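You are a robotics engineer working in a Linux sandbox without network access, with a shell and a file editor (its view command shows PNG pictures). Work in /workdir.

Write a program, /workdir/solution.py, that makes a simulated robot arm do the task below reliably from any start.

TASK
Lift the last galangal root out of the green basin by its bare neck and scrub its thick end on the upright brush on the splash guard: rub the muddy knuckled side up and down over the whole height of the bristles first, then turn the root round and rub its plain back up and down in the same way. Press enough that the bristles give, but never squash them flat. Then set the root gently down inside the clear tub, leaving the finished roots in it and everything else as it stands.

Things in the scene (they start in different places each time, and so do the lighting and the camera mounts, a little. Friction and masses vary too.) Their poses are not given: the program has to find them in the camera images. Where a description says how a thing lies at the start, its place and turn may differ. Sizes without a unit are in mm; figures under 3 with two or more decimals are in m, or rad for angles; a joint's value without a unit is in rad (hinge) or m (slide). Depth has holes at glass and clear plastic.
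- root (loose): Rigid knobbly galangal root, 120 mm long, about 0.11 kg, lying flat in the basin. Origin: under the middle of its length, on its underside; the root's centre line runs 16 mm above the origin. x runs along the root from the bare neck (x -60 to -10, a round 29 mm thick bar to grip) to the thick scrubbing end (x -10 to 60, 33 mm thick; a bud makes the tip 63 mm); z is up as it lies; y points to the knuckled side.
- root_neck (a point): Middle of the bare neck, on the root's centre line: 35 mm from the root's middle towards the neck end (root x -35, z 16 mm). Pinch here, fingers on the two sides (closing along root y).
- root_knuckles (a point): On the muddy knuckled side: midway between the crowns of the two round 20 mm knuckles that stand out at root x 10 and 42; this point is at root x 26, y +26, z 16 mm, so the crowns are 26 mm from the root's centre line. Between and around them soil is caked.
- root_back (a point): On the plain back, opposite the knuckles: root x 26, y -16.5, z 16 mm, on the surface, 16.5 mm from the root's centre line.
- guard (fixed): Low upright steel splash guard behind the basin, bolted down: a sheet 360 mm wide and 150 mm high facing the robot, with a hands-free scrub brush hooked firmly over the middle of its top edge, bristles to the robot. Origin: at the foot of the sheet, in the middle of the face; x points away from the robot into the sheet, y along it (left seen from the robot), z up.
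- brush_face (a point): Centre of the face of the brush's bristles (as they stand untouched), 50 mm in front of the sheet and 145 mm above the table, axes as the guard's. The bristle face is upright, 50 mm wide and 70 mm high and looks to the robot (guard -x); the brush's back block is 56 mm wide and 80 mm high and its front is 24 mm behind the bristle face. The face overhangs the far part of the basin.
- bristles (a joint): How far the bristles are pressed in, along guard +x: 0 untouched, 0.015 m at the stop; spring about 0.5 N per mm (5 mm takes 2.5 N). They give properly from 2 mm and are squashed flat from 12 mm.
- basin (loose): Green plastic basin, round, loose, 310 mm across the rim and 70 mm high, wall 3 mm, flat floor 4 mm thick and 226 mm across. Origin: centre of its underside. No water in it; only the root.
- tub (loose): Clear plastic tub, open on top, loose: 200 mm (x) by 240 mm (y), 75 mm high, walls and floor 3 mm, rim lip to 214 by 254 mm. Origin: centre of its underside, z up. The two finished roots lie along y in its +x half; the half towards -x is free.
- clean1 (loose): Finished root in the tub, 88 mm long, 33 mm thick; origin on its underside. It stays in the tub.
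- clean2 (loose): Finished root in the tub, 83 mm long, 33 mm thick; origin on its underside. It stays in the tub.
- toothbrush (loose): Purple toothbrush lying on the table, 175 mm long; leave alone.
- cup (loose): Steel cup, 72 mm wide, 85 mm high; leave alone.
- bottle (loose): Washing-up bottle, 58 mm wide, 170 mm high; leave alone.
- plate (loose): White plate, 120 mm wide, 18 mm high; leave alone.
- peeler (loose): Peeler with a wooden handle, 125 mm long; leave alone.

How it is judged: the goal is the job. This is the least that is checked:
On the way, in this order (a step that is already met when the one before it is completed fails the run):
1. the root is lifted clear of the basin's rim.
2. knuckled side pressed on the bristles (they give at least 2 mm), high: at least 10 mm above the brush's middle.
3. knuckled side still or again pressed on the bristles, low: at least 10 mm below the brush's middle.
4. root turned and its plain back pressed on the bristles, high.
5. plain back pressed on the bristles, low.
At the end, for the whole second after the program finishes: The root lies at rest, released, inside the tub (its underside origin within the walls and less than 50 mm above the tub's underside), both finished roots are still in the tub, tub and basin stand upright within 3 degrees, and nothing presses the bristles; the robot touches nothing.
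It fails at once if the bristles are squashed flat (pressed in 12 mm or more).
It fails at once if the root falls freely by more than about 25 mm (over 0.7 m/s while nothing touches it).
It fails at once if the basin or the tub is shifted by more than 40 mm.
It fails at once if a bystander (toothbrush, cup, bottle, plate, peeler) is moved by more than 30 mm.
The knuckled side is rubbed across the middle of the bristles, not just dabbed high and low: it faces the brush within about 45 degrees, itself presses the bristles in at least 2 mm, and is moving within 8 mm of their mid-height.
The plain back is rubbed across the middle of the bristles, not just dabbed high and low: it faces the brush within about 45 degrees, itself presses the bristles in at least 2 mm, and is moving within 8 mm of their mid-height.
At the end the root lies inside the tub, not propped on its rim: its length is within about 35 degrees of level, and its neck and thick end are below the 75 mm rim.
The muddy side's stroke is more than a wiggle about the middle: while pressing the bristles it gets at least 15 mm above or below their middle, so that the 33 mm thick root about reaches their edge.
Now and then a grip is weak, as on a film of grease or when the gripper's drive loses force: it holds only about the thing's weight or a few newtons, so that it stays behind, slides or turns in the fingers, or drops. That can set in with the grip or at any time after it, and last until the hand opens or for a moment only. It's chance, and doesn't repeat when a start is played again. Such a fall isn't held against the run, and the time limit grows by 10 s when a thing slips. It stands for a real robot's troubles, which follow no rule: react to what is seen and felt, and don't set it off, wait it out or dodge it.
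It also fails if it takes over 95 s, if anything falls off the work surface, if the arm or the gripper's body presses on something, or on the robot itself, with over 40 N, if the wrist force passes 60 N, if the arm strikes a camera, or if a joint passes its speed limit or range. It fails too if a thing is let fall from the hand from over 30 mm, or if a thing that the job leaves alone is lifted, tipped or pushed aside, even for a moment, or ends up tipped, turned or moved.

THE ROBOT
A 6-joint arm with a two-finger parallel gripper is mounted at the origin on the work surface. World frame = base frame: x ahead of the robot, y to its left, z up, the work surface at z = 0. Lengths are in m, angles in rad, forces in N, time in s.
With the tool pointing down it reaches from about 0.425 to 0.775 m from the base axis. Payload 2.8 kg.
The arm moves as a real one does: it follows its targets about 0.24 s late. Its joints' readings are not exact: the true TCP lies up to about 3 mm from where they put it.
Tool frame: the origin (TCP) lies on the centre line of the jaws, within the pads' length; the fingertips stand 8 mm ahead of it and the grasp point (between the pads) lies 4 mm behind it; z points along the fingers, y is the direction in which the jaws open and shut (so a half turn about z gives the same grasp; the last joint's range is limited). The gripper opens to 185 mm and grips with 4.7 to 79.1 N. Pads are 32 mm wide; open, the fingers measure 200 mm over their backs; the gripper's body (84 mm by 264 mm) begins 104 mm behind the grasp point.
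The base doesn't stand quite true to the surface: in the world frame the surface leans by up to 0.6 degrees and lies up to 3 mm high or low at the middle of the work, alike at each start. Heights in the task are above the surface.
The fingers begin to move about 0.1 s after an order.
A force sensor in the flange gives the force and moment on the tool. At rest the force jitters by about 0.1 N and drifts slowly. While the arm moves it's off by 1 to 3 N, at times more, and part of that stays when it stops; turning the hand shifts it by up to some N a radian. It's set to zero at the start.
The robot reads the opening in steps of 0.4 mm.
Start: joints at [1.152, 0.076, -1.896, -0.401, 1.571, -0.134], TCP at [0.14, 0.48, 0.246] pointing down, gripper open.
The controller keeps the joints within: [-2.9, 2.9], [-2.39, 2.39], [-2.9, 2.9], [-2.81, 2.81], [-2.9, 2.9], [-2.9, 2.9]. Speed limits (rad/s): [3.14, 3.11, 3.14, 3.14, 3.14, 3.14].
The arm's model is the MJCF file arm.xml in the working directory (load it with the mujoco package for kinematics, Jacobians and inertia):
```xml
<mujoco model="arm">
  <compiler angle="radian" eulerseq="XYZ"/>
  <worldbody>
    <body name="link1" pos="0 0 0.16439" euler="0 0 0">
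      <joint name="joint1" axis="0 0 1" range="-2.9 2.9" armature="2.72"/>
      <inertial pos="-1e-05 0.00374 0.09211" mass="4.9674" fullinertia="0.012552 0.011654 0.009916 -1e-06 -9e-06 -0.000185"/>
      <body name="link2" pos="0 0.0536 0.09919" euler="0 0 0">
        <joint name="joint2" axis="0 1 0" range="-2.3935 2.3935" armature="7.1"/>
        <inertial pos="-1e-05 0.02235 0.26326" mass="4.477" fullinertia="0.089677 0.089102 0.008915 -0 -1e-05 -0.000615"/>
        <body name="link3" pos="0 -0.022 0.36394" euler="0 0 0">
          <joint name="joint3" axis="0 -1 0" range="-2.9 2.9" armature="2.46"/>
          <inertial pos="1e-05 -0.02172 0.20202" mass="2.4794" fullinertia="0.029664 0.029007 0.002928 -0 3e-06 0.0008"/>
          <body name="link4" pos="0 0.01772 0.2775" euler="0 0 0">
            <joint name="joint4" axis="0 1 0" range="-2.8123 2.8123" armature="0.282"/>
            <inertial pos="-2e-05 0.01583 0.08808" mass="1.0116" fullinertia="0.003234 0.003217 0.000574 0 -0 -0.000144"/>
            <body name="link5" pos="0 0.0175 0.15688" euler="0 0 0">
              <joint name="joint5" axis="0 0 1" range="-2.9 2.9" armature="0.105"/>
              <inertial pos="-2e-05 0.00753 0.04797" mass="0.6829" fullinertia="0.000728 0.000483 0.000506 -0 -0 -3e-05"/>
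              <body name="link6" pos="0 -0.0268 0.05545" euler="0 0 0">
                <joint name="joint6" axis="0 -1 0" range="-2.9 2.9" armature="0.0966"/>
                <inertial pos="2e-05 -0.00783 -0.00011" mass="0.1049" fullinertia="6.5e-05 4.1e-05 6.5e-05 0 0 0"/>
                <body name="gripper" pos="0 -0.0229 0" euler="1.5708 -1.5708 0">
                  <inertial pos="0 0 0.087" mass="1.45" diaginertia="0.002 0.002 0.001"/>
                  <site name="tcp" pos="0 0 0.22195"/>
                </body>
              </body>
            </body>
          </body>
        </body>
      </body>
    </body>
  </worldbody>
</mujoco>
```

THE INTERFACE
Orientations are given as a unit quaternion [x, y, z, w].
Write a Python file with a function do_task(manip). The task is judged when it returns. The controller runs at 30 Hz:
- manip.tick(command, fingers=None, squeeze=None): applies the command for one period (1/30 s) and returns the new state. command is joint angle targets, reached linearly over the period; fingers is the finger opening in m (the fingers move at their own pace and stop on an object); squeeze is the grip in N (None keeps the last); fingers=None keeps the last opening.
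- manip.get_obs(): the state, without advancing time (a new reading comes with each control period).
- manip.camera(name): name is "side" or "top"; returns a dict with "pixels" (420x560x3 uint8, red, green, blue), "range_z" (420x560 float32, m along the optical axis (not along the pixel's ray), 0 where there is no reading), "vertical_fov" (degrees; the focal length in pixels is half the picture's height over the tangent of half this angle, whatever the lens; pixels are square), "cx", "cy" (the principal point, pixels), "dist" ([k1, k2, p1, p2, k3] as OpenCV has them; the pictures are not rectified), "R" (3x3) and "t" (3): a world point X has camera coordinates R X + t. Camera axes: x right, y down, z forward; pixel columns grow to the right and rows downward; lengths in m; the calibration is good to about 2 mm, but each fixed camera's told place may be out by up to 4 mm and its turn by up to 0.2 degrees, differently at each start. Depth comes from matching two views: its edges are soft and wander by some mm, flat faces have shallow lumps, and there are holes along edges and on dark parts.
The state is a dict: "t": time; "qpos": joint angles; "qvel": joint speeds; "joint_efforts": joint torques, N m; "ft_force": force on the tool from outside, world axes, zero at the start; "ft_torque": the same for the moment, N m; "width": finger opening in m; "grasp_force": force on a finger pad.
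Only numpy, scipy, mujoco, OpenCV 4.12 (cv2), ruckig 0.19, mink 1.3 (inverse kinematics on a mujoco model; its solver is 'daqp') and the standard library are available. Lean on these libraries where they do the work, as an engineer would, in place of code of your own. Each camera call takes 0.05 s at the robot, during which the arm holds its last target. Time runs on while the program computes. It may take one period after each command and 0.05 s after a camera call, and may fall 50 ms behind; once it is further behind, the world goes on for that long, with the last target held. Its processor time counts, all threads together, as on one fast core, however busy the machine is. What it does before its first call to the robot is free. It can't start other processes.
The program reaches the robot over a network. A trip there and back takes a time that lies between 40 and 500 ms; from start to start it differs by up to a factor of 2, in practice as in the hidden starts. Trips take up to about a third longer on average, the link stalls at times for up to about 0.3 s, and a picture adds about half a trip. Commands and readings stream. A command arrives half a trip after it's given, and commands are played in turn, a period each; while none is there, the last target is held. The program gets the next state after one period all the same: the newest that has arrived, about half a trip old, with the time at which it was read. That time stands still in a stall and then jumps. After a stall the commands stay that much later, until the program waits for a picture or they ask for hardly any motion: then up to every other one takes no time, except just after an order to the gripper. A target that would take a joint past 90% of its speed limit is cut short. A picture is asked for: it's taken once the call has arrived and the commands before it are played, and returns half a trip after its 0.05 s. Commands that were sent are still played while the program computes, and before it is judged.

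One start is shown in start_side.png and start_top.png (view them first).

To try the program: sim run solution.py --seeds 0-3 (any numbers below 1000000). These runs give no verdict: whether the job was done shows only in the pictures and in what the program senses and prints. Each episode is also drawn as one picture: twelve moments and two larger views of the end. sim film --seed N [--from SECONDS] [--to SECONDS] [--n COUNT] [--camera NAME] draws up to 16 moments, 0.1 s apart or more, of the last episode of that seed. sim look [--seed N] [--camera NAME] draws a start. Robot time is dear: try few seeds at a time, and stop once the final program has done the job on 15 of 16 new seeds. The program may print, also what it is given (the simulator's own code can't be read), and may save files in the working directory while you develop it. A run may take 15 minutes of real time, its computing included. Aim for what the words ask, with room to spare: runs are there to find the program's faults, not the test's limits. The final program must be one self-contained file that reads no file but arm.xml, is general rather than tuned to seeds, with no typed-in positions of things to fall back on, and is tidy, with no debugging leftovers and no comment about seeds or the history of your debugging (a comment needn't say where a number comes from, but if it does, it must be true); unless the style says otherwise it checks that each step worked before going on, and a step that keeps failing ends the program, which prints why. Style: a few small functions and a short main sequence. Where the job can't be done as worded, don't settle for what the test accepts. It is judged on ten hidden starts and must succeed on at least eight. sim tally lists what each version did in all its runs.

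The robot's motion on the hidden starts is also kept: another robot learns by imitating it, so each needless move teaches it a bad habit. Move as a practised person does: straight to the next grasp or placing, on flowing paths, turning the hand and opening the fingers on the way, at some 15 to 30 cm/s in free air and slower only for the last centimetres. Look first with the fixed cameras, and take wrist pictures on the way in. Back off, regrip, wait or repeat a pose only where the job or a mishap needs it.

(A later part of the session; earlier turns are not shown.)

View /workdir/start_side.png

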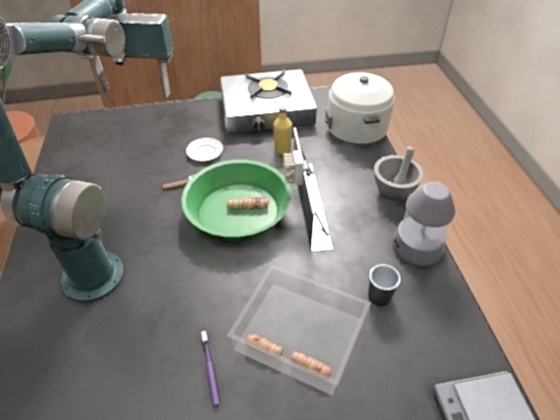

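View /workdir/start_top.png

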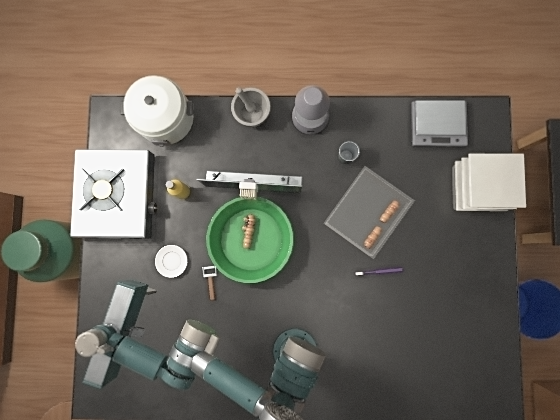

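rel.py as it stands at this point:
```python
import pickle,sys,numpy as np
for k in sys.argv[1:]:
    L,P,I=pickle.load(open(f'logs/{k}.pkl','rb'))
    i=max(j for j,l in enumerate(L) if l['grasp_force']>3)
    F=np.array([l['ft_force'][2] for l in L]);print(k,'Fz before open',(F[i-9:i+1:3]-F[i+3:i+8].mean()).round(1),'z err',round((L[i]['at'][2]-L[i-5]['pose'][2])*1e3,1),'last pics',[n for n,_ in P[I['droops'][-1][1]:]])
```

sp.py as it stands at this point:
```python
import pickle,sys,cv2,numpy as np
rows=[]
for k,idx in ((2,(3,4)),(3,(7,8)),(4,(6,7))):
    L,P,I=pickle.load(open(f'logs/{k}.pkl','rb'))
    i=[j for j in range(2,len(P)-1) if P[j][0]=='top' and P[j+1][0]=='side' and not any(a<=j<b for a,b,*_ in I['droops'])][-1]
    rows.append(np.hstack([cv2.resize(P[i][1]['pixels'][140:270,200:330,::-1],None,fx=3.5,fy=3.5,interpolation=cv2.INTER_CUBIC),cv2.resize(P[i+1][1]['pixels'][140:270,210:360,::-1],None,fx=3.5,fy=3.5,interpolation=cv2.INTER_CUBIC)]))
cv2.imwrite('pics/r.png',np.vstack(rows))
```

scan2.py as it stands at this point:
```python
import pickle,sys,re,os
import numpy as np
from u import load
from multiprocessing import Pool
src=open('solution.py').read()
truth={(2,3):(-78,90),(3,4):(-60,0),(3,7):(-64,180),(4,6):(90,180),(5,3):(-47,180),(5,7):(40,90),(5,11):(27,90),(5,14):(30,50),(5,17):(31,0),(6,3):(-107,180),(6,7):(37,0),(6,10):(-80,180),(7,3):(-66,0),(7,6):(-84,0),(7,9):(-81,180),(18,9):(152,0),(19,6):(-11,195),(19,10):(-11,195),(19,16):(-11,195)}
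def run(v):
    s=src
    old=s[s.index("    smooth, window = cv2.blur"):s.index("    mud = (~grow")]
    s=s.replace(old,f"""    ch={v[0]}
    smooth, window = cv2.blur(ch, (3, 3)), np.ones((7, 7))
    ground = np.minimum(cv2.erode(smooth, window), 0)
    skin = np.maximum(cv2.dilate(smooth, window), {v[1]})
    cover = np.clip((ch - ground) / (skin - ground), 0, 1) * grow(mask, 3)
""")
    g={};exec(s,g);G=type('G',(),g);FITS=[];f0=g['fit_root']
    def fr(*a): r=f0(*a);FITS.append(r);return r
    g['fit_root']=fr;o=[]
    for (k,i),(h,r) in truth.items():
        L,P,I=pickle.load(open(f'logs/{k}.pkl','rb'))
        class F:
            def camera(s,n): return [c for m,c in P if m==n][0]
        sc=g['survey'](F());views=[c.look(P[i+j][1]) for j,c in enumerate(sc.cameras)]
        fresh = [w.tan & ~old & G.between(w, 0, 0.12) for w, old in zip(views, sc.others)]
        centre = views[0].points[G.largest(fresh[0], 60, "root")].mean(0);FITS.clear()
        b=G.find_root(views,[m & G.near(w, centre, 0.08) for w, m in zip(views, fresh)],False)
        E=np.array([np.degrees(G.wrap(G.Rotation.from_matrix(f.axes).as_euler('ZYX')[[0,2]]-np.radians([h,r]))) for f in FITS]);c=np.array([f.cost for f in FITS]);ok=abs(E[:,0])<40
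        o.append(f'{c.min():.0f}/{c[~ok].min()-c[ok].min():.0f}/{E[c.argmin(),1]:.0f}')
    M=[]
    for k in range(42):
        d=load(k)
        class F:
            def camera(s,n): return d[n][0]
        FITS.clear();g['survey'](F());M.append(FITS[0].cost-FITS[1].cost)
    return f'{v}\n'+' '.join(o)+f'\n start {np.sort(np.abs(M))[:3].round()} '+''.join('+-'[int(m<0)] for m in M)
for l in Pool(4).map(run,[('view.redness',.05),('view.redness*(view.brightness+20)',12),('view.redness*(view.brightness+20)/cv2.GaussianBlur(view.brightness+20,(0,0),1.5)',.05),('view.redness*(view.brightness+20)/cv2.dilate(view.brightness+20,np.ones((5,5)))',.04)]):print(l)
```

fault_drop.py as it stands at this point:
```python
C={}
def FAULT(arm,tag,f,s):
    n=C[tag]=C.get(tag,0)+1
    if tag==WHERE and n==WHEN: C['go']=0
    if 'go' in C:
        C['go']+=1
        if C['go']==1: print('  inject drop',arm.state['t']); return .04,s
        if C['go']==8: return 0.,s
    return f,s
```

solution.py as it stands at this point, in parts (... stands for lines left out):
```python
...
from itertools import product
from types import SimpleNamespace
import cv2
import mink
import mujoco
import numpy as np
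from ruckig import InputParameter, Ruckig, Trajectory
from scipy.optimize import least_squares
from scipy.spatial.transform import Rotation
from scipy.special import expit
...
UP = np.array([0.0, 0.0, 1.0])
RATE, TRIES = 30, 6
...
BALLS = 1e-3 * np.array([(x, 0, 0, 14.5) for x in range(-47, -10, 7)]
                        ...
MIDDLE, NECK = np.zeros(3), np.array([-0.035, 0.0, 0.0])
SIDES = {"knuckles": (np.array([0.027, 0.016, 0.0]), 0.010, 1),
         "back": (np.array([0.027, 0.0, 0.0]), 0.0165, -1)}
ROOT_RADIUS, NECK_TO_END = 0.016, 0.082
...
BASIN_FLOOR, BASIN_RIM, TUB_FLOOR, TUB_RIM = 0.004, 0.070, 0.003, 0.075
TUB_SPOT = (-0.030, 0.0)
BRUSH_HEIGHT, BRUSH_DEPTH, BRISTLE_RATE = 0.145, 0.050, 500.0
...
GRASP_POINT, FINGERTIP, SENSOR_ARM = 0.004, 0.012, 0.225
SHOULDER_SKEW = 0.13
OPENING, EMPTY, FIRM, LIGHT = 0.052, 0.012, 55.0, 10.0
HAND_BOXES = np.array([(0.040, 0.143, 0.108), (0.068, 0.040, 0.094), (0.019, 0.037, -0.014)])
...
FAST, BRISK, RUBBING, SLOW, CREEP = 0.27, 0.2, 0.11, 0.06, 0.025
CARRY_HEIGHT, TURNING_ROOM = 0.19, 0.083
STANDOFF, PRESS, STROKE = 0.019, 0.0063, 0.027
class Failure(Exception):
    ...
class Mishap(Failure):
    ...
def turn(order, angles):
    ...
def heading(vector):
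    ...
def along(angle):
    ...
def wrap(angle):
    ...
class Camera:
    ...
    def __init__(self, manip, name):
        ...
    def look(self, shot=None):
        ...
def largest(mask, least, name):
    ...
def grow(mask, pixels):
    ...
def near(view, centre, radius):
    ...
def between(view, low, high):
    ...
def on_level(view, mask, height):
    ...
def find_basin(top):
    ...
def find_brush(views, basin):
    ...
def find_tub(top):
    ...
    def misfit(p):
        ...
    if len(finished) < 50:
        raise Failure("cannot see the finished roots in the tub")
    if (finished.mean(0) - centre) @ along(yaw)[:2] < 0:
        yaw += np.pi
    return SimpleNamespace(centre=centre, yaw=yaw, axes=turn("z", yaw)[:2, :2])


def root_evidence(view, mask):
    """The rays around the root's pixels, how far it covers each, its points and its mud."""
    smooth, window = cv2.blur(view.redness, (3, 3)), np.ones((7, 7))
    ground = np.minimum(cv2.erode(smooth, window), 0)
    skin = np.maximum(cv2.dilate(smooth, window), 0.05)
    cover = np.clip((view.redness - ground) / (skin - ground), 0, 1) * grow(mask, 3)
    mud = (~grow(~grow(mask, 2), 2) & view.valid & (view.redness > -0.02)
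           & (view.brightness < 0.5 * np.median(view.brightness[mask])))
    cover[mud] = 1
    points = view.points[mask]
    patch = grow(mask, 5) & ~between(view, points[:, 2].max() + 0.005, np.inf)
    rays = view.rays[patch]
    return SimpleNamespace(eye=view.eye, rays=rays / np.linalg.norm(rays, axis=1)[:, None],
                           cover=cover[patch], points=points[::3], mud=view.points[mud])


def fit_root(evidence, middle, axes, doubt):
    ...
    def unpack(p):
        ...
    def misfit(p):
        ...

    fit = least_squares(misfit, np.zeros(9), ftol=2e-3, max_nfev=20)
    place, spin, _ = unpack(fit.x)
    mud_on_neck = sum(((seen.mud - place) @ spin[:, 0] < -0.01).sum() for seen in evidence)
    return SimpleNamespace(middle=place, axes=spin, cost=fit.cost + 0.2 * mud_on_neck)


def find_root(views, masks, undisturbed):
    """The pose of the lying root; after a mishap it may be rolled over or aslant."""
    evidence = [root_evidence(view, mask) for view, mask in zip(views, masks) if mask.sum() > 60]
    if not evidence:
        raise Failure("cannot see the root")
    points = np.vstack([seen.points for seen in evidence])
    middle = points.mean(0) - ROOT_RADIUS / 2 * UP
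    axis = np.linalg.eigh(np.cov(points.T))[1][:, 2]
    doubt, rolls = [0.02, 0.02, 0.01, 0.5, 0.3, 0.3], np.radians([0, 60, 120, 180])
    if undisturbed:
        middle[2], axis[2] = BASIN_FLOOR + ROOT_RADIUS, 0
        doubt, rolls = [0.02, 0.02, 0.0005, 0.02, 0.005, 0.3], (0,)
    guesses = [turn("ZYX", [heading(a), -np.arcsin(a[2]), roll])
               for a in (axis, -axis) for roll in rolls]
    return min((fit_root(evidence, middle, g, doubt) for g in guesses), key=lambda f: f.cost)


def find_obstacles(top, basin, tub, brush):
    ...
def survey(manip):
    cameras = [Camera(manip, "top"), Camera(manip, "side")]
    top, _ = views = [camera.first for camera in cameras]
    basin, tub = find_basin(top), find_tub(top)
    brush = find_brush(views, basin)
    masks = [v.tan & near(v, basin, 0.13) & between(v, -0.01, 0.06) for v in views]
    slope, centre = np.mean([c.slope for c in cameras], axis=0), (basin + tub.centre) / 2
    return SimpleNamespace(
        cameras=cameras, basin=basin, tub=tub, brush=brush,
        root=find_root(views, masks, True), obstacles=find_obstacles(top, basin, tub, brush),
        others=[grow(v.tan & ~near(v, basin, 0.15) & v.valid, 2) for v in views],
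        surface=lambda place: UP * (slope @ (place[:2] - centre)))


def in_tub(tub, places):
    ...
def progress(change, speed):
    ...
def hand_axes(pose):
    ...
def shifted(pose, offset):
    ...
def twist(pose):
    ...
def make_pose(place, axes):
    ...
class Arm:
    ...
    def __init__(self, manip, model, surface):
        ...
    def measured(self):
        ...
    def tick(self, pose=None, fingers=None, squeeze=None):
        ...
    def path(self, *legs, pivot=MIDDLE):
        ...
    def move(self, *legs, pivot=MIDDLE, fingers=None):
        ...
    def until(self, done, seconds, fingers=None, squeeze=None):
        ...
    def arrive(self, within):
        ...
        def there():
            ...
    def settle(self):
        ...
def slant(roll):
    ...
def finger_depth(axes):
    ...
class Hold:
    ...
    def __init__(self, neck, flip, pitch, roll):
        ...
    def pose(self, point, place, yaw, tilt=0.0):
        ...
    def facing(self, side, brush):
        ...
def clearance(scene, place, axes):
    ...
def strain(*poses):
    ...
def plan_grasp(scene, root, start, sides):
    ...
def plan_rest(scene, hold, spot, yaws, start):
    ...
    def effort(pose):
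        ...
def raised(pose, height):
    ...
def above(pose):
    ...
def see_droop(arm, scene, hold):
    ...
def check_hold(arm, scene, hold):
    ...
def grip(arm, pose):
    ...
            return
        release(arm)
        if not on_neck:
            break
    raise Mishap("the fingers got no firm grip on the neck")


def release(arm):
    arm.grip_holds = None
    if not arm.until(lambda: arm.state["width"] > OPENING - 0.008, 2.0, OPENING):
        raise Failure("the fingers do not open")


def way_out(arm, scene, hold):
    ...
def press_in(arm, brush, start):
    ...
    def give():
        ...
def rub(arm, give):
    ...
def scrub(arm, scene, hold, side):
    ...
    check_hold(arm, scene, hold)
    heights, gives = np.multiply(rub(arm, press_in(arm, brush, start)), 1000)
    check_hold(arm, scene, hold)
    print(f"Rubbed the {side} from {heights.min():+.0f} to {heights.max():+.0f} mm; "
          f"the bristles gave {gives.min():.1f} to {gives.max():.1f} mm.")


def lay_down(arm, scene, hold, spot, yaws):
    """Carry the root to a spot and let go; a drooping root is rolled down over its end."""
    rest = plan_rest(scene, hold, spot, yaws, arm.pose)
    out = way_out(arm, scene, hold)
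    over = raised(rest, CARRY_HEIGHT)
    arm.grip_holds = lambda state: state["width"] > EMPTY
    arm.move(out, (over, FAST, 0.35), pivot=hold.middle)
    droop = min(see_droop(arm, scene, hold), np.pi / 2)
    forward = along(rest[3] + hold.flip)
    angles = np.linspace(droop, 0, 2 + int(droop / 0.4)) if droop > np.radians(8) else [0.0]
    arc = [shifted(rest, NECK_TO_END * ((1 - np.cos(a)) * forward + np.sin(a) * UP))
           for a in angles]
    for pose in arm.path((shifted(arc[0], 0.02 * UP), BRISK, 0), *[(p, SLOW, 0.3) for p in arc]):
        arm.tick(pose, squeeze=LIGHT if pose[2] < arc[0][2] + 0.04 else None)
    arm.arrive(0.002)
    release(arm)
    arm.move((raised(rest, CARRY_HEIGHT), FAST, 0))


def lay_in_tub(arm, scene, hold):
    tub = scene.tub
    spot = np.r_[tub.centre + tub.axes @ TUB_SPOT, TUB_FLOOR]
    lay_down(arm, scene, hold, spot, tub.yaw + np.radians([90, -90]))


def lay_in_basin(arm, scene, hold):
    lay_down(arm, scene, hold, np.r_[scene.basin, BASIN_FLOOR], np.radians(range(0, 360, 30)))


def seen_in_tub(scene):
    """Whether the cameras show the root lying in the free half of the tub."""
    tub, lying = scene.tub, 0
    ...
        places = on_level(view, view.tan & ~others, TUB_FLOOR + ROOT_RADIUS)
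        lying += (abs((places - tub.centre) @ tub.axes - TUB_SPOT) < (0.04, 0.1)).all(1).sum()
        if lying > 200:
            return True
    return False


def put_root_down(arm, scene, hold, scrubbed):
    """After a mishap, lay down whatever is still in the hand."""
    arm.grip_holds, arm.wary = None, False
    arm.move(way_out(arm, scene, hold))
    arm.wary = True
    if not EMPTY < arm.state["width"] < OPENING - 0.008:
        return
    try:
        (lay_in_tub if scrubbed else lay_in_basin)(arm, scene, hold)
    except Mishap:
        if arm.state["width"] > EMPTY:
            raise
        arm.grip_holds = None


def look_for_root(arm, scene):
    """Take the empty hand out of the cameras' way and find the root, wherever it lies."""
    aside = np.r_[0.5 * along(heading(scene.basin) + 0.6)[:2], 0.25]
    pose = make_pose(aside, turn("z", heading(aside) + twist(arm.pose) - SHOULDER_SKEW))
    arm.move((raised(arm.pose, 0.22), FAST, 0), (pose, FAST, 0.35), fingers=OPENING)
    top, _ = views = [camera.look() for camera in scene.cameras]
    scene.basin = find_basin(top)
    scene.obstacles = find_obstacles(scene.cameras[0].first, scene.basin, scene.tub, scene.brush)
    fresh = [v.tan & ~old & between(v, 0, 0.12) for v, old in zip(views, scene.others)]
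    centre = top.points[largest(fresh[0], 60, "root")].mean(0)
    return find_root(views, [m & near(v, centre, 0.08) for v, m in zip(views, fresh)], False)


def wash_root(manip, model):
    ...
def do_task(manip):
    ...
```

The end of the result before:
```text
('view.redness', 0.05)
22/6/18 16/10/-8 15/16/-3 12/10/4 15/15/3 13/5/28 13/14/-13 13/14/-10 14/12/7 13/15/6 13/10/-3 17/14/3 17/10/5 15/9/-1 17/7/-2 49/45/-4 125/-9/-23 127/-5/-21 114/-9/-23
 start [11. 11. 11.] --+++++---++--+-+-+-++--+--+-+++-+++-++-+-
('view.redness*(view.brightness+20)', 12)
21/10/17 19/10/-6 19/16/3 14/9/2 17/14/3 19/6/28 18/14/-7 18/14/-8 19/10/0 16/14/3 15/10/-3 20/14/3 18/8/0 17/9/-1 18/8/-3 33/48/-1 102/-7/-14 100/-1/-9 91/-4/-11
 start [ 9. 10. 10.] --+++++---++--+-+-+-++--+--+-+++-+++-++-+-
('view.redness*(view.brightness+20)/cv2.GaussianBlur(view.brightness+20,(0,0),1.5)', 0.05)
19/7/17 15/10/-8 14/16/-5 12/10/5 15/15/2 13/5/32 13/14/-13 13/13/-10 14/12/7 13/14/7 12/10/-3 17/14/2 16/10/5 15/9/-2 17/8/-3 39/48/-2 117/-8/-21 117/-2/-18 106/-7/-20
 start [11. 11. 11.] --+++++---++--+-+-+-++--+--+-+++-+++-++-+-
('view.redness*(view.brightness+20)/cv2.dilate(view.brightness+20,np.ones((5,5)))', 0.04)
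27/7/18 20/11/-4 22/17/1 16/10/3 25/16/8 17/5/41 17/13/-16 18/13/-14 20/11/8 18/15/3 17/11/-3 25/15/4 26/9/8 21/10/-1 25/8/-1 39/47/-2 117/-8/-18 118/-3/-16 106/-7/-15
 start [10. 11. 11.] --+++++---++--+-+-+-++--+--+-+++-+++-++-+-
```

```bash
cd /workdir; cat > t4.py <<'E'
import pickle
from solution import *
rows=[]
for k,i in((19,6),(18,9)):
    L,P,I=pickle.load(open(f'logs/{k}.pkl','rb'))
    class F:
        def camera(s,n): return [c for m,c in P if m==n][0]
    sc=survey(F());views=[c.look(P[i+j][1]) for j,c in enumerate(sc.cameras)]
    fresh = [v.tan & ~old & between(v, 0, 0.12) for v, old in zip(views, sc.others)]
    centre = views[0].points[largest(fresh[0], 60, "root")].mean(0);row=[]
    for j,(v,f) in enumerate(zip(views,fresh)):
        m=f&near(v,centre,.08);y,x=[int(np.median(a)) for a in np.nonzero(m)];y=min(y,380);sl=np.s_[y-40:y+40,x-40:x+40]
        z=cv2.applyColorMap(np.clip(v.points[sl][...,2]*4000+40,0,255).astype('u1'),cv2.COLORMAP_TURBO)*v.valid[sl][...,None]
        row+=[P[i+j][1]['pixels'][sl][...,::-1],np.dstack([m[sl]*255,v.tan[sl]*255,np.clip(v.redness[sl]*1500,0,255)]),z]
        print(m.sum(),v.points[m].mean(0))
    rows.append(np.hstack(row))
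cv2.imwrite('pics/r.png',cv2.resize(np.vstack(rows).astype('u1'),None,fx=3.7,fy=3.7,interpolation=cv2.INTER_NEAREST))
E
python t4.py
```

View /workdir/pics/r.png

```text
397 [ 0.48208816 -0.15682774  0.01892507]
795 [ 0.4830633  -0.15613391  0.02039741]
268 [ 0.52194338 -0.43738406  0.02977808]
902 [ 0.5210336  -0.44425148  0.03068554]
```

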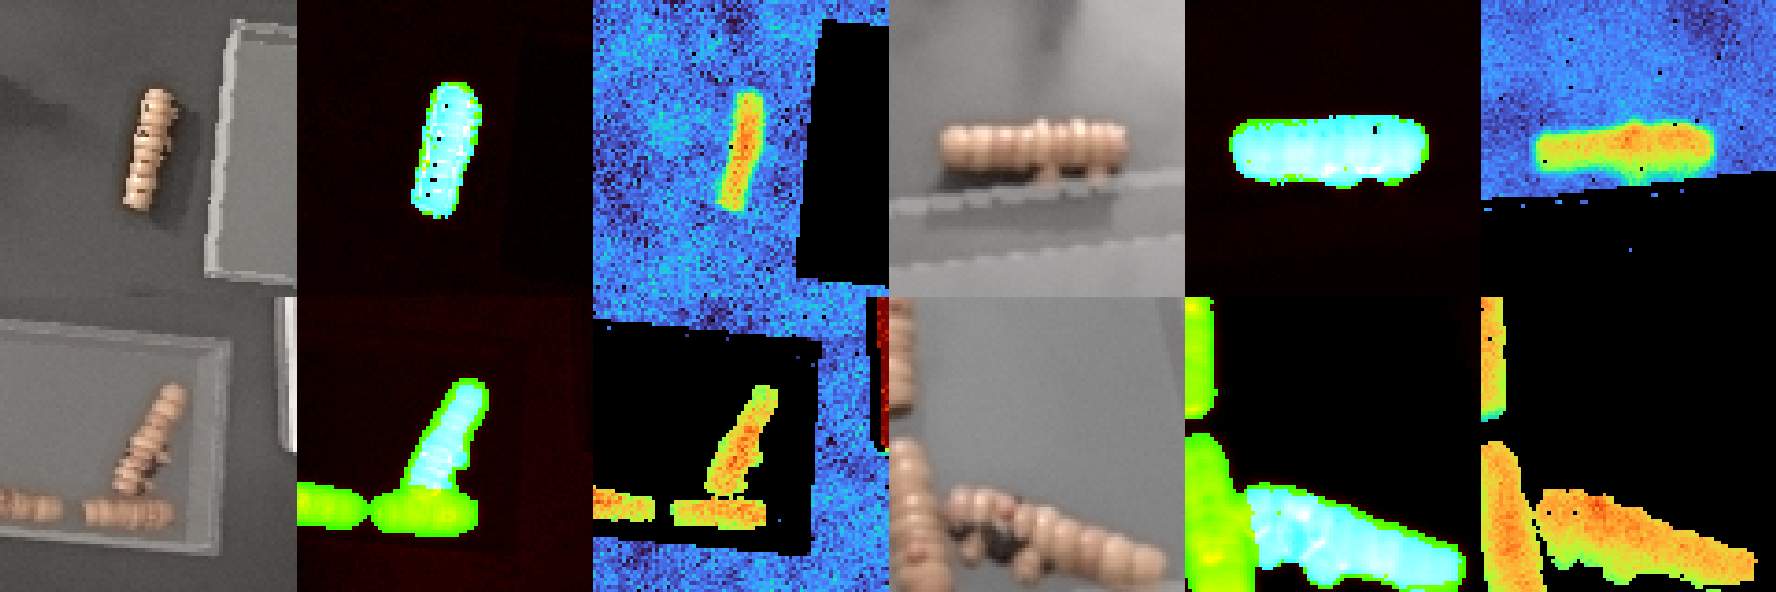

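```bash
cd /workdir; python - <<'E'
s=open('scan2.py').read()
s=s.replace("skin = np.maximum(cv2.dilate(smooth, window), {v[1]})","skin = {v[1]}").replace('''grow(mask, 3)
""")''','''grow(mask, 3)
    mask0=mask
""").replace("    points = view.points[mask]\\n    patch","    points = view.points[mask&(cover>%s)]\\n    patch"%v[2])''')
a=s.index("[('view.redness',.05)");b=s.index("]):print")
B='view.redness*(view.brightness+20)/cv2.GaussianBlur(view.brightness+20,(0,0),1.5)';Ln='view.redness*(view.brightness+20)'
s=s[:a]+repr([(c,k,.75) for c in('view.redness',B,Ln) for k in('np.percentile(ch[mask],75)','np.maximum(cv2.dilate(smooth,np.ones((13,13))),np.median(ch[mask]))')])[:-1]+s[b:]
open('scan2.py','w').write(s)
E
OMP_NUM_THREADS=1 python scan2.py
```

```text
('view.redness', 'np.percentile(ch[mask],75)', 0.75)
18/5/18 11/11/-10 12/17/-7 10/10/5 11/16/1 14/4/13 12/12/-9 11/14/-7 10/13/5 11/15/12 9/11/-3 14/15/2 13/11/4 12/9/-3 14/7/-5 39/48/-2 85/-8/-20 86/-3/-18 79/-7/-19
 start [11. 12. 12.] --+++++---++--+-+-+-++--+--+-+++-+++-++-+-
('view.redness', 'np.maximum(cv2.dilate(smooth,np.ones((13,13))),np.median(ch[mask]))', 0.75)
22/5/23 20/9/-14 14/15/-7 12/9/7 13/14/0 16/5/16 14/13/-10 14/13/-6 13/11/4 13/14/14 14/9/-6 15/13/3 16/9/2 14/8/-5 15/6/-13 45/38/0 89/-11/-21 91/-5/-18 82/-9/-21
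 start [10. 10. 10.] --+++++---++--+-+-+-++--+--+-+++-+++-++-+-
('view.redness*(view.brightness+20)/cv2.GaussianBlur(view.brightness+20,(0,0),1.5)', 'np.percentile(ch[mask],75)', 0.75)
18/5/19 12/11/-12 12/17/-7 10/10/5 12/15/1 15/4/16 12/12/-9 12/13/-6 11/12/5 12/14/13 10/11/-4 14/14/1 14/10/3 12/9/-5 14/7/-4 34/50/-2 83/-7/-19 83/-1/-15 76/-6/-18
 start [11. 11. 12.] --+++++---++--+-+-+-++--+--+-+++-+++-++-+-
('view.redness*(view.brightness+20)/cv2.GaussianBlur(view.brightness+20,(0,0),1.5)', 'np.maximum(cv2.dilate(smooth,np.ones((13,13))),np.median(ch[mask]))', 0.75)
19/6/20 18/9/-14 13/15/-8 11/9/4 13/14/-0 16/5/16 14/13/-10 13/13/-7 13/10/5 13/13/15 12/9/-5 15/13/1 15/9/2 14/8/-5 15/6/-5 36/45/1 79/-8/-20 79/-2/-17 72/-7/-19
 start [10. 10. 10.] --+++++----+--+-+-+-++--+--+-+++-+++-++-+-
('view.redness*(view.brightness+20)', 'np.percentile(ch[mask],75)', 0.75)
24/6/15 15/9/-11 14/16/-2 12/9/4 13/14/1 23/3/12 20/11/16 17/11/-3 15/10/-3 13/13/10 12/10/-4 15/14/3 14/8/-5 13/8/-9 14/7/2 27/46/-2 82/-7/-14 80/-1/-9 70/-7/171
 start [ 9.  9. 10.] --+++++----+--+-+-+-++--+--+-+++-+++-++-+-
('view.redness*(view.brightness+20)', 'np.maximum(cv2.dilate(smooth,np.ones((13,13))),np.median(ch[mask]))', 0.75)
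23/9/16 19/8/-13 16/15/-2 13/8/3 14/13/1 24/5/15 22/13/17 20/12/-5 17/9/-4 14/12/11 14/9/-5 16/13/4 16/7/-7 15/7/-10 16/6/-0 33/45/0 81/-7/-14 77/-1/-8 71/-6/173
 start [8. 9. 9.] --+++++----+--+-+-+-++--+--+-+++-+++-++-+-
```

```bash
cd /workdir; python - <<'E'
s=open('solution.py').read()
def R(a,b):
    global s
    assert s.count(a)==1,a
    s=s.replace(a,b)
R("""    smooth, window = cv2.blur(view.redness, (3, 3)), np.ones((7, 7))
    ground = np.minimum(cv2.erode(smooth, window), 0)
    skin = np.maximum(cv2.dilate(smooth, window), 0.05)
""","""    ground = np.minimum(cv2.erode(cv2.blur(view.redness, (3, 3)), np.ones((7, 7))), 0)
    skin = np.percentile(view.redness[mask], 75)
""")
R("    points = view.points[mask]\n    patch","    points = view.points[mask & (cover > 0.75)]\n    patch")
open('solution.py','w').write(s)
E
cat > t4.py <<'E'
import pickle
from solution import *
rows=[]
for k,i in((19,6),(6,7)):
    L,P,I=pickle.load(open(f'logs/{k}.pkl','rb'))
    class F:
        def camera(s,n): return [c for m,c in P if m==n][0]
    sc=survey(F());views=[c.look(P[i+j][1]) for j,c in enumerate(sc.cameras)]
    fresh = [v.tan & ~old & between(v, 0, 0.12) for v, old in zip(views, sc.others)]
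    centre = views[0].points[largest(fresh[0], 60, "root")].mean(0);row=[]
    ms=[f&near(v,centre,.08) for v,f in zip(views,fresh)];r=find_root(views,ms,False)
    for v,m in zip(views,ms):
        y,x=[int(np.median(a)) for a in np.nonzero(m)];sl=np.s_[y-35:y+35,x-35:x+35]
        ground = np.minimum(cv2.erode(cv2.blur(v.redness, (3, 3)), np.ones((7, 7))), 0);skin = np.percentile(v.redness[m], 75)
        cover = np.clip((v.redness - ground) / (skin - ground), 0, 1) * grow(m, 3)
        rays=v.rays[sl].reshape(-1,3); rays=rays/np.linalg.norm(rays,axis=1)[:,None]
        sight=r.middle+BALLS[:,:3]@r.axes.T-v.eye
        miss = np.sqrt(np.maximum((sight ** 2).sum(1) - (rays @ sight.T) ** 2, 0))
        pred=expit(-(miss - BALLS[:, 3]).min(1) / 0.002).reshape(70,70)
        row+=[np.dstack([cover[sl]*255]*3),np.dstack([pred*0,pred*255,cover[sl]*255])]
        print(skin,cover.sum(),pred.sum(),v.redness[y,x-10:x+10].round(2) if v is views[0] else '')
    rows.append(np.hstack(row))
cv2.imwrite('pics/r.png',cv2.resize(np.vstack(rows).astype('u1'),None,fx=5,fy=5,interpolation=cv2.INTER_NEAREST))
E
python t4.py
```

View /workdir/pics/r.png

```text
0.11764706 395.16037 273.2663481809665 [0.01 0.01 0.02 0.04 0.07 0.15 0.07 0.07 0.08 0.1  0.11 0.15 0.13 0.11
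 0.18 0.07 0.08 0.06 0.03 0.01]
0.12377767 714.2864 609.0648750433277 
0.09090909 290.44763 275.0184730032139 [-0.2  -0.18 -0.15 -0.11 -0.05  0.02  0.05  0.09  0.08  0.08  0.08  0.09
  0.09  0.07  0.03 -0.02 -0.09 -0.18 -0.2  -0.2 ]
0.08620425 402.93942 409.07866095664025
```

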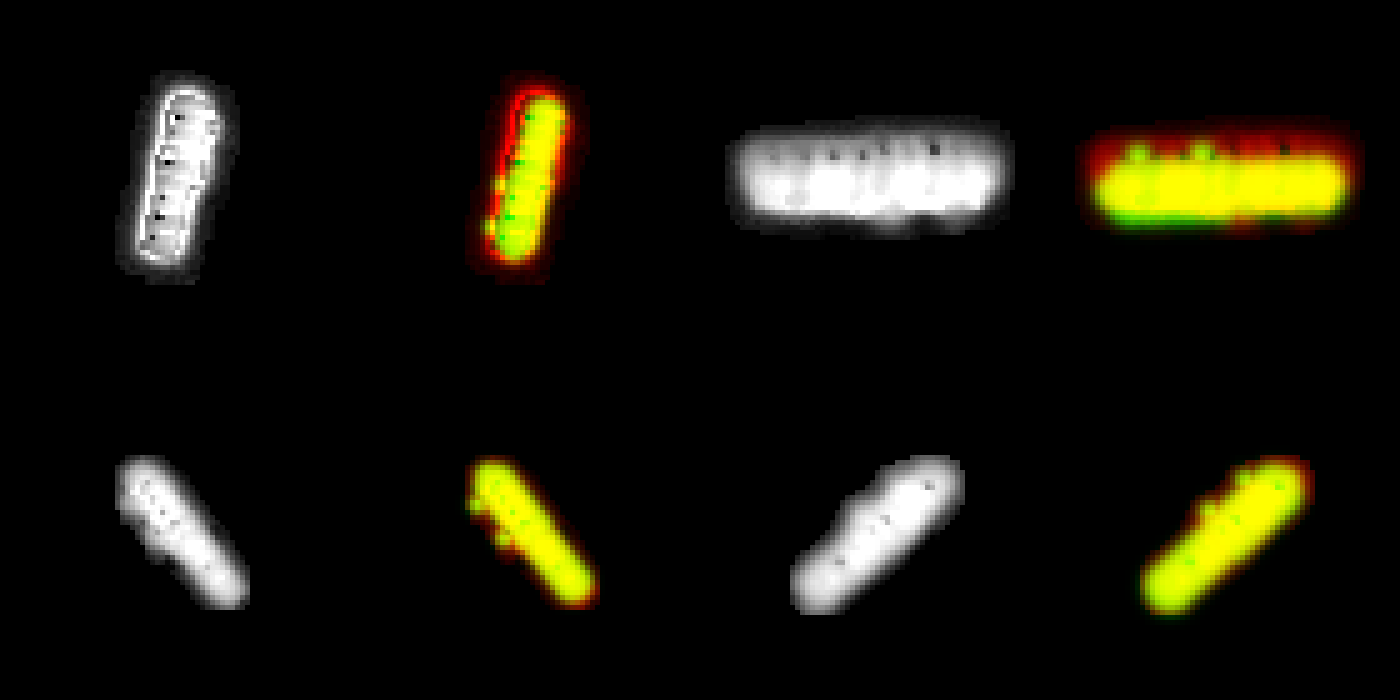

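```bash
cd /workdir; python - <<'E'
s=open('solution.py').read()
def R(a,b):
    global s
    assert s.count(a)==1,a
    s=s.replace(a,b)
R("""    mud = (~grow(""","""    # Colour bleeds on to a grey ground; height gives the better outline there.
    height = cv2.medianBlur((view.points[..., 2] * view.valid).astype(np.float32), 3)
    cover = np.where(ground < -0.03, cover, np.clip(height / 0.014 - 0.2, 0, 1) * grow(mask, 1))
    mud = (~grow(""")
R("(~grow(~grow(mask, 2), 2) & view.valid &","(~grow(~grow(mask, 2), 2) & between(view, 0.012, np.inf) &")
R(" & (view.redness > -0.02)\n           & (view.brightness","\n           & (view.redness > -0.02) & (view.brightness")

a=s.index("def lay_down");b=s.index("def lay_in_tub")
s=s[:a]+'''def touch_down(arm, poses, careful):
    """Lower the root through the poses, with a light grip at the end.

    With care, for a root that has moved in the hand or may drop under it, the target keeps
    just ahead of the hand near the floor and stops at a touch.
    """
    idle = arm.state["ft_force"][2]
    for pose in arm.path((shifted(poses[0], 0.02 * UP), BRISK, 0), *[(p, SLOW, 0.3) for p in poses]):
        if pose[2] < poses[0][2] + 0.04:
            arm.grip_holds = None if careful else lambda state: state["width"] > 0.025
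        for _ in range(RATE if careful and pose[2] < poses[-1][2] + 0.028 else 0):
            if arm.state["ft_force"][2] - idle > 10:
                return arm.tick(arm.measured())
            if arm.measured()[2] - pose[2] < 0.004:
                break
            arm.tick()
        arm.tick(pose, squeeze=LIGHT if pose[2] < poses[0][2] + 0.04 else None)
    arm.arrive(0.002)


def lay_down(arm, scene, hold, spot, yaws, slipped):
    """Carry the root to a spot and let go; a drooping root is laid down over its end."""
    rest = plan_rest(scene, hold, spot, yaws, arm.pose)
    over = raised(rest, CARRY_HEIGHT)
    arm.move(way_out(arm, scene, hold), (over, FAST, 0.35), pivot=hold.middle)
    droop = min(see_droop(arm, scene, hold), np.pi / 2)
    angles = np.linspace(droop, 0, 2 + int(droop / 0.4)) if droop > np.radians(8) else [0.0]
    forward = along(rest[3] + hold.flip)
    arc = [NECK_TO_END * ((1 - np.cos(a)) * forward + np.sin(a) * UP) for a in angles]
    touch_down(arm, [shifted(rest, offset) for offset in arc], slipped or len(arc) > 1)
    release(arm)
    arm.move((over, FAST, 0))


'''+s[b:]
R("""        if pose[2] < poses[0][2] + 0.04:
            arm.grip_holds = None if careful else lambda state: state["width"] > 0.025
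""","""        ending = pose[2] < poses[0][2] + 0.04
        if ending:
            arm.grip_holds = still_held
""")
R("squeeze=LIGHT if pose[2] < poses[0][2] + 0.04 else None","squeeze=LIGHT if ending else None")
R("def release(arm):",'''def still_held(state):
    return EMPTY < state["width"] < OPENING - 0.008


def release(arm):''')
R("def lay_in_tub(arm, scene, hold):","def lay_in_tub(arm, scene, hold, slipped=False):")
R("np.radians([90, -90]))","np.radians([90, -90]), slipped)")
R("""def lay_in_basin(arm, scene, hold):
    lay_down(arm, scene, hold, np.r_[scene.basin, BASIN_FLOOR], np.radians(range(0, 360, 30)))""","""def lay_in_basin(arm, scene, hold, slipped=False):
    spot = np.r_[scene.basin, BASIN_FLOOR]
    lay_down(arm, scene, hold, spot, np.radians(range(0, 360, 30)), slipped)""")
a=s.index("def put_root_down");b=s.index("def look_for_root")
s=s[:a]+'''def put_root_down(arm, scene, hold, scrubbed):
    """After a mishap, let go of a root that is at the floor, or lay down one that is not."""
    arm.grip_holds, arm.wary = None, False
    if max(arm.pose[2], arm.measured()[2]) < 0.045:
        release(arm)
    arm.move(way_out(arm, scene, hold))
    arm.grip_holds, arm.wary = still_held, True
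    try:
        if still_held(arm.state):
            (lay_in_tub if scrubbed else lay_in_basin)(arm, scene, hold, slipped=True)
    except Mishap:
        if still_held(arm.state):
            raise
        arm.pose = arm.measured()
    arm.grip_holds = None


'''+s[b:]
open('solution.py','w').write(s)
s=open('scan2.py').read()
a=s.index("    old=s[");b=s.index("    g={}")
s=s[:a]+s[b:]
s=s[:s.index("for l in Pool")]+"print(run(0))"
open('scan2.py','w').write(s)
E
OMP_NUM_THREADS=1 python scan2.py
```

```text
0
17/5/21 11/11/-11 12/17/-7 9/10/5 11/16/1 14/5/15 11/12/-9 11/14/-7 10/13/5 10/15/12 9/11/-4 13/15/2 13/11/4 11/9/-3 16/8/-129 61/69/-4 26/19/-5 24/22/-0 25/23/-5
 start [12. 13. 13.] --+++++---++--+-+-+-++--+--+-+++-+++-++-+-
```

```bash
cd /workdir; python - <<'E'
s=open('solution.py').read()
def R(a,b):
    global s
    assert s.count(a)==1,a
    s=s.replace(a,b)
a=s.index("def root_evidence");b=s.index("    mud = (~grow")
s=s[:a]+'''def root_evidence(view, mask, basin):
    """The rays around the root's pixels, how far it covers each, its points and its mud.

    Colour gives the better outline against the green basin, height against a grey ground.
    """
    if np.linalg.norm(view.points[mask].mean(0)[:2] - basin) < 0.15:
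        ground = np.minimum(cv2.erode(cv2.blur(view.redness, (3, 3)), np.ones((7, 7))), 0)
        cover = (view.redness - ground) / (np.percentile(view.redness[mask], 75) - ground)
    else:
        cover = cv2.medianBlur(np.float32(view.points[..., 2] * view.valid), 3) / 0.014 - 0.2
    cover = np.clip(cover, 0, 1) * grow(mask, 3)
'''+s[b:]
R("def find_root(views, masks, undisturbed)","def find_root(views, masks, basin, undisturbed)")
R("[root_evidence(view, mask) for view, mask in zip(views, masks) if mask.sum() > 60]","[root_evidence(v, m, basin) for v, m in zip(views, masks) if m.sum() > 60]")
R("""root=find_root(views, masks, True), obstacles""","""root=find_root(views, masks, basin, undisturbed=True),
        obstacles""")
R("""    return find_root(views, [m & near(v, centre, 0.08) for v, m in zip(views, fresh)], False)""","""    masks = [mask & near(view, centre, 0.08) for view, mask in zip(views, fresh)]
    return find_root(views, masks, scene.basin, undisturbed=False)""")
R("""    if max(arm.pose[2], arm.measured()[2]) < 0.045:
""","""    arm.tick(shifted(arm.pose, max(arm.measured()[2] - arm.pose[2], 0) * UP))
    if arm.pose[2] < 0.045:
""")
open('solution.py','w').write(s)
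E
sed -i 's/fresh)\],False)/fresh)],sc.basin,False)/' scan2.py; sed -i 's/fresh)\], False)/fresh)], sc.basin, False)/' refit.py; OMP_NUM_THREADS=1 python scan2.py
cat > fault_two.py <<'E'
C={}
def FAULT(arm,tag,f,s):
    n=C[tag]=C.get(tag,0)+1
    if (tag,n)==('scrub',40): print('  inject dip'); return f,4.7
    if (tag,n)==('scrub',43): return f,55.
    if tag=='touch_down' and 'go' not in C and arm.pose[2]<.06: C['go']=0
    if 'go' in C:
        C['go']+=1
        if C['go']==1: print('  inject drop',arm.state['t']); return .036,s
        if C['go']==5: return 0.,s
    return f,s
E
(cat solution.py devtail.py fault_drop.py; echo "WHERE,WHEN='lay_down',48") > dev.py; sim run dev.py --seeds 18 &
(cat solution.py devtail.py fault_two.py) > dev2.py; sim run dev2.py --seeds 19 >o2 &
(cat solution.py devtail.py fault_drop.py; echo "WHERE,WHEN='scrub',3") > dev3.py; sim run dev3.py --seeds 21 >o3 &
(cat solution.py devtail.py fault_weak.py; echo "WHERE,WHEN='scrub',2") > dev4.py; sim run dev4.py --seeds 22 >o4; wait; cat o2 o3 o4
```

```text
0
18/5/18 11/11/-10 12/17/-7 10/10/5 11/16/1 14/4/13 12/12/-9 11/14/-7 10/13/5 11/15/12 9/11/-3 14/15/2 13/11/4 12/9/-3 14/7/-5 60/68/0 26/19/-5 24/22/-0 25/23/-5
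 start [11. 12. 12.] --+++++---++--+-+-+-++--+--+-+++-+++-++-+-
seed 18: ran (49.37 s, 0.33 s of it while the program computed)
  peaks (forces smoothed over 0.04 s; joint_speed as a share of its limit): {'wrist_N': 14.18, 'joint_speed': 0.65}
  printed:
     root [0.436 0.293 0.02 ] [ 6. -0.  0.] rel basin [13. 41.] cost 13.8
      grasp [6. 0. 0.] twist -0.39 room 20.0
     t=6.5 droop -1.4 pics 1
      contact -0.2
    Mishap: the grip gave way.
     t=11.6 droop 5.6 pics 1
      inject drop 19.0
     root [0.425 0.258 0.021] [-60.  -0.  -4.] rel basin [2. 7.] cost 10.4
      grasp [-60.   0.   0.] twist -1.53 room 20.0
     t=26.8 droop -1.0 pics 1
      contact -0.1
     t=32.3 droop 1.5 pics 1
    Rubbed the knuckles from -25 to +27 mm; the bristles gave 4.0 to 8.4 mm.
     t=35.6 droop -7.1 pics 1
      contact -6.5
     t=40.5 droop -4.0 pics 1
    Rubbed the back from -25 to +27 mm; the bristles gave 3.8 to 9.0 mm.
     t=43.9 droop 1.6 pics 1
    Done: the root is scrubbed on both sides and lies in the tub.
    log 22
seed 18 drawn, picture: /workdir/pics/film_76_18.png
1 run
seed 19: ran (38.49 s, 0.4 s of it while the program computed)
  peaks (forces smoothed over 0.04 s; joint_speed as a share of its limit): {'wrist_N': 4.15, 'joint_speed': 0.64}
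  printed:
     root [0.502 0.122 0.02 ] [-14.  -0.  -0.] rel basin [ -4. -17.] cost 15.7
      grasp [-14.   0.   0.] twist -0.39 room 20.0
      inject dip
    Mishap: the grip gave way.
     t=7.1 droop 9.7 pics 1
      inject drop 8.1917
     root [0.506 0.145 0.02 ] [-52.  -1.  -8.] rel basin [-1.  6.] cost 12.0
      grasp [-52.   0.   0.] twist -1.13 room 20.0
     t=16.9 droop -2.8 pics 1
      contact -1.5
     t=22.3 droop 2.7 pics 1
    Rubbed the knuckles from -25 to +27 mm; the bristles gave 4.0 to 8.8 mm.
     t=25.5 droop -8.4 pics 1
      contact -5.1
     t=30.4 droop -2.0 pics 1
    Rubbed the back from -25 to +27 mm; the bristles gave 3.6 to 8.9 mm.
     t=33.4 droop -2.3 pics 1
    Done: the root is scrubbed on both sides and lies in the tub.
    log 20
seed 19 drawn, picture: /workdir/pics/film_78_19.png
1 run
seed 21: ran (58.37 s, 0.62 s of it while the program computed)
  peaks (forces smoothed over 0.04 s; joint_speed as a share of its limit): {'wrist_N': 19.21, 'joint_speed': 0.56}
  printed:
     root [0.495 0.189 0.02 ] [-171.    0.   -0.] rel basin [21. -8.] cost 13.4
      grasp [9. 0. 0.] twist -0.07 room 1.8
      inject drop 4.5167
    Mishap: the grip gave way.
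     t=6.7 droop 13.5 pics 1
     root [0.472 0.2   0.02 ] [-180.   -1.    2.] rel basin [-2.  4.] cost 14.4
      grasp [0. 0. 0.] twist -0.24 room 20.0
    Mishap: the grip gave way.
     t=21.1 droop 12.3 pics 1
     root [0.473 0.197 0.02 ] [-149.   -1.   -5.] rel basin [-2.  0.] cost 12.6
      grasp [31.  0.  0.] twist 0.26 room 10.6
     t=36.2 droop -2.5 pics 1
      contact -3.3
     t=41.3 droop -0.3 pics 1
    Rubbed the knuckles from -25 to +27 mm; the bristles gave 3.9 to 8.9 mm.
     t=44.5 droop -6.3 pics 1
      contact -3.8
     t=49.6 droop -3.3 pics 1
    Rubbed the back from -25 to +27 mm; the bristles gave 3.9 to 9.3 mm.
     t=52.8 droop 1.9 pics 2
    Done: the root is scrubbed on both sides and lies in the tub.
    log 23
seed 21 drawn, picture: /workdir/pics/film_77_21.png
1 run
seed 22: ran (51.11 s, 0.33 s of it while the program computed)
  peaks (forces smoothed over 0.04 s; joint_speed as a share of its limit): {'wrist_N': 11.62, 'joint_speed': 0.56}
  printed:
     root [0.483 0.218 0.02 ] [-136.   -0.   -0.] rel basin [-16.  12.] cost 9.4
      grasp [44.  0.  0.] twist 0.46 room 3.2
      inject weak 4.2583
     t=6.1 droop -2.3 pics 1
      contact -0.3
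    Mishap: the bristles gave 0.0 mm in a stroke.
     t=12.8 droop 51.4 pics 1
     root [0.5   0.207 0.019] [-59.  -0.  -4.] rel basin [2. 1.] cost 8.4
      grasp [121.   0.   0.] twist 1.78 room 20.0
     t=28.1 droop -2.6 pics 1
      contact 0.0
     t=33.6 droop -1.1 pics 1
    Rubbed the knuckles from -25 to +27 mm; the bristles gave 3.7 to 8.8 mm.
     t=36.8 droop -4.1 pics 2
      contact -2.5
     t=42.3 droop -1.6 pics 2
    Rubbed the back from -25 to +27 mm; the bristles gave 3.6 to 8.9 mm.
     t=45.5 droop 2.3 pics 2
    Done: the root is scrubbed on both sides and lies in the tub.
    log 21
seed 22 drawn, picture: /workdir/pics/film_79_22.png
1 run
```

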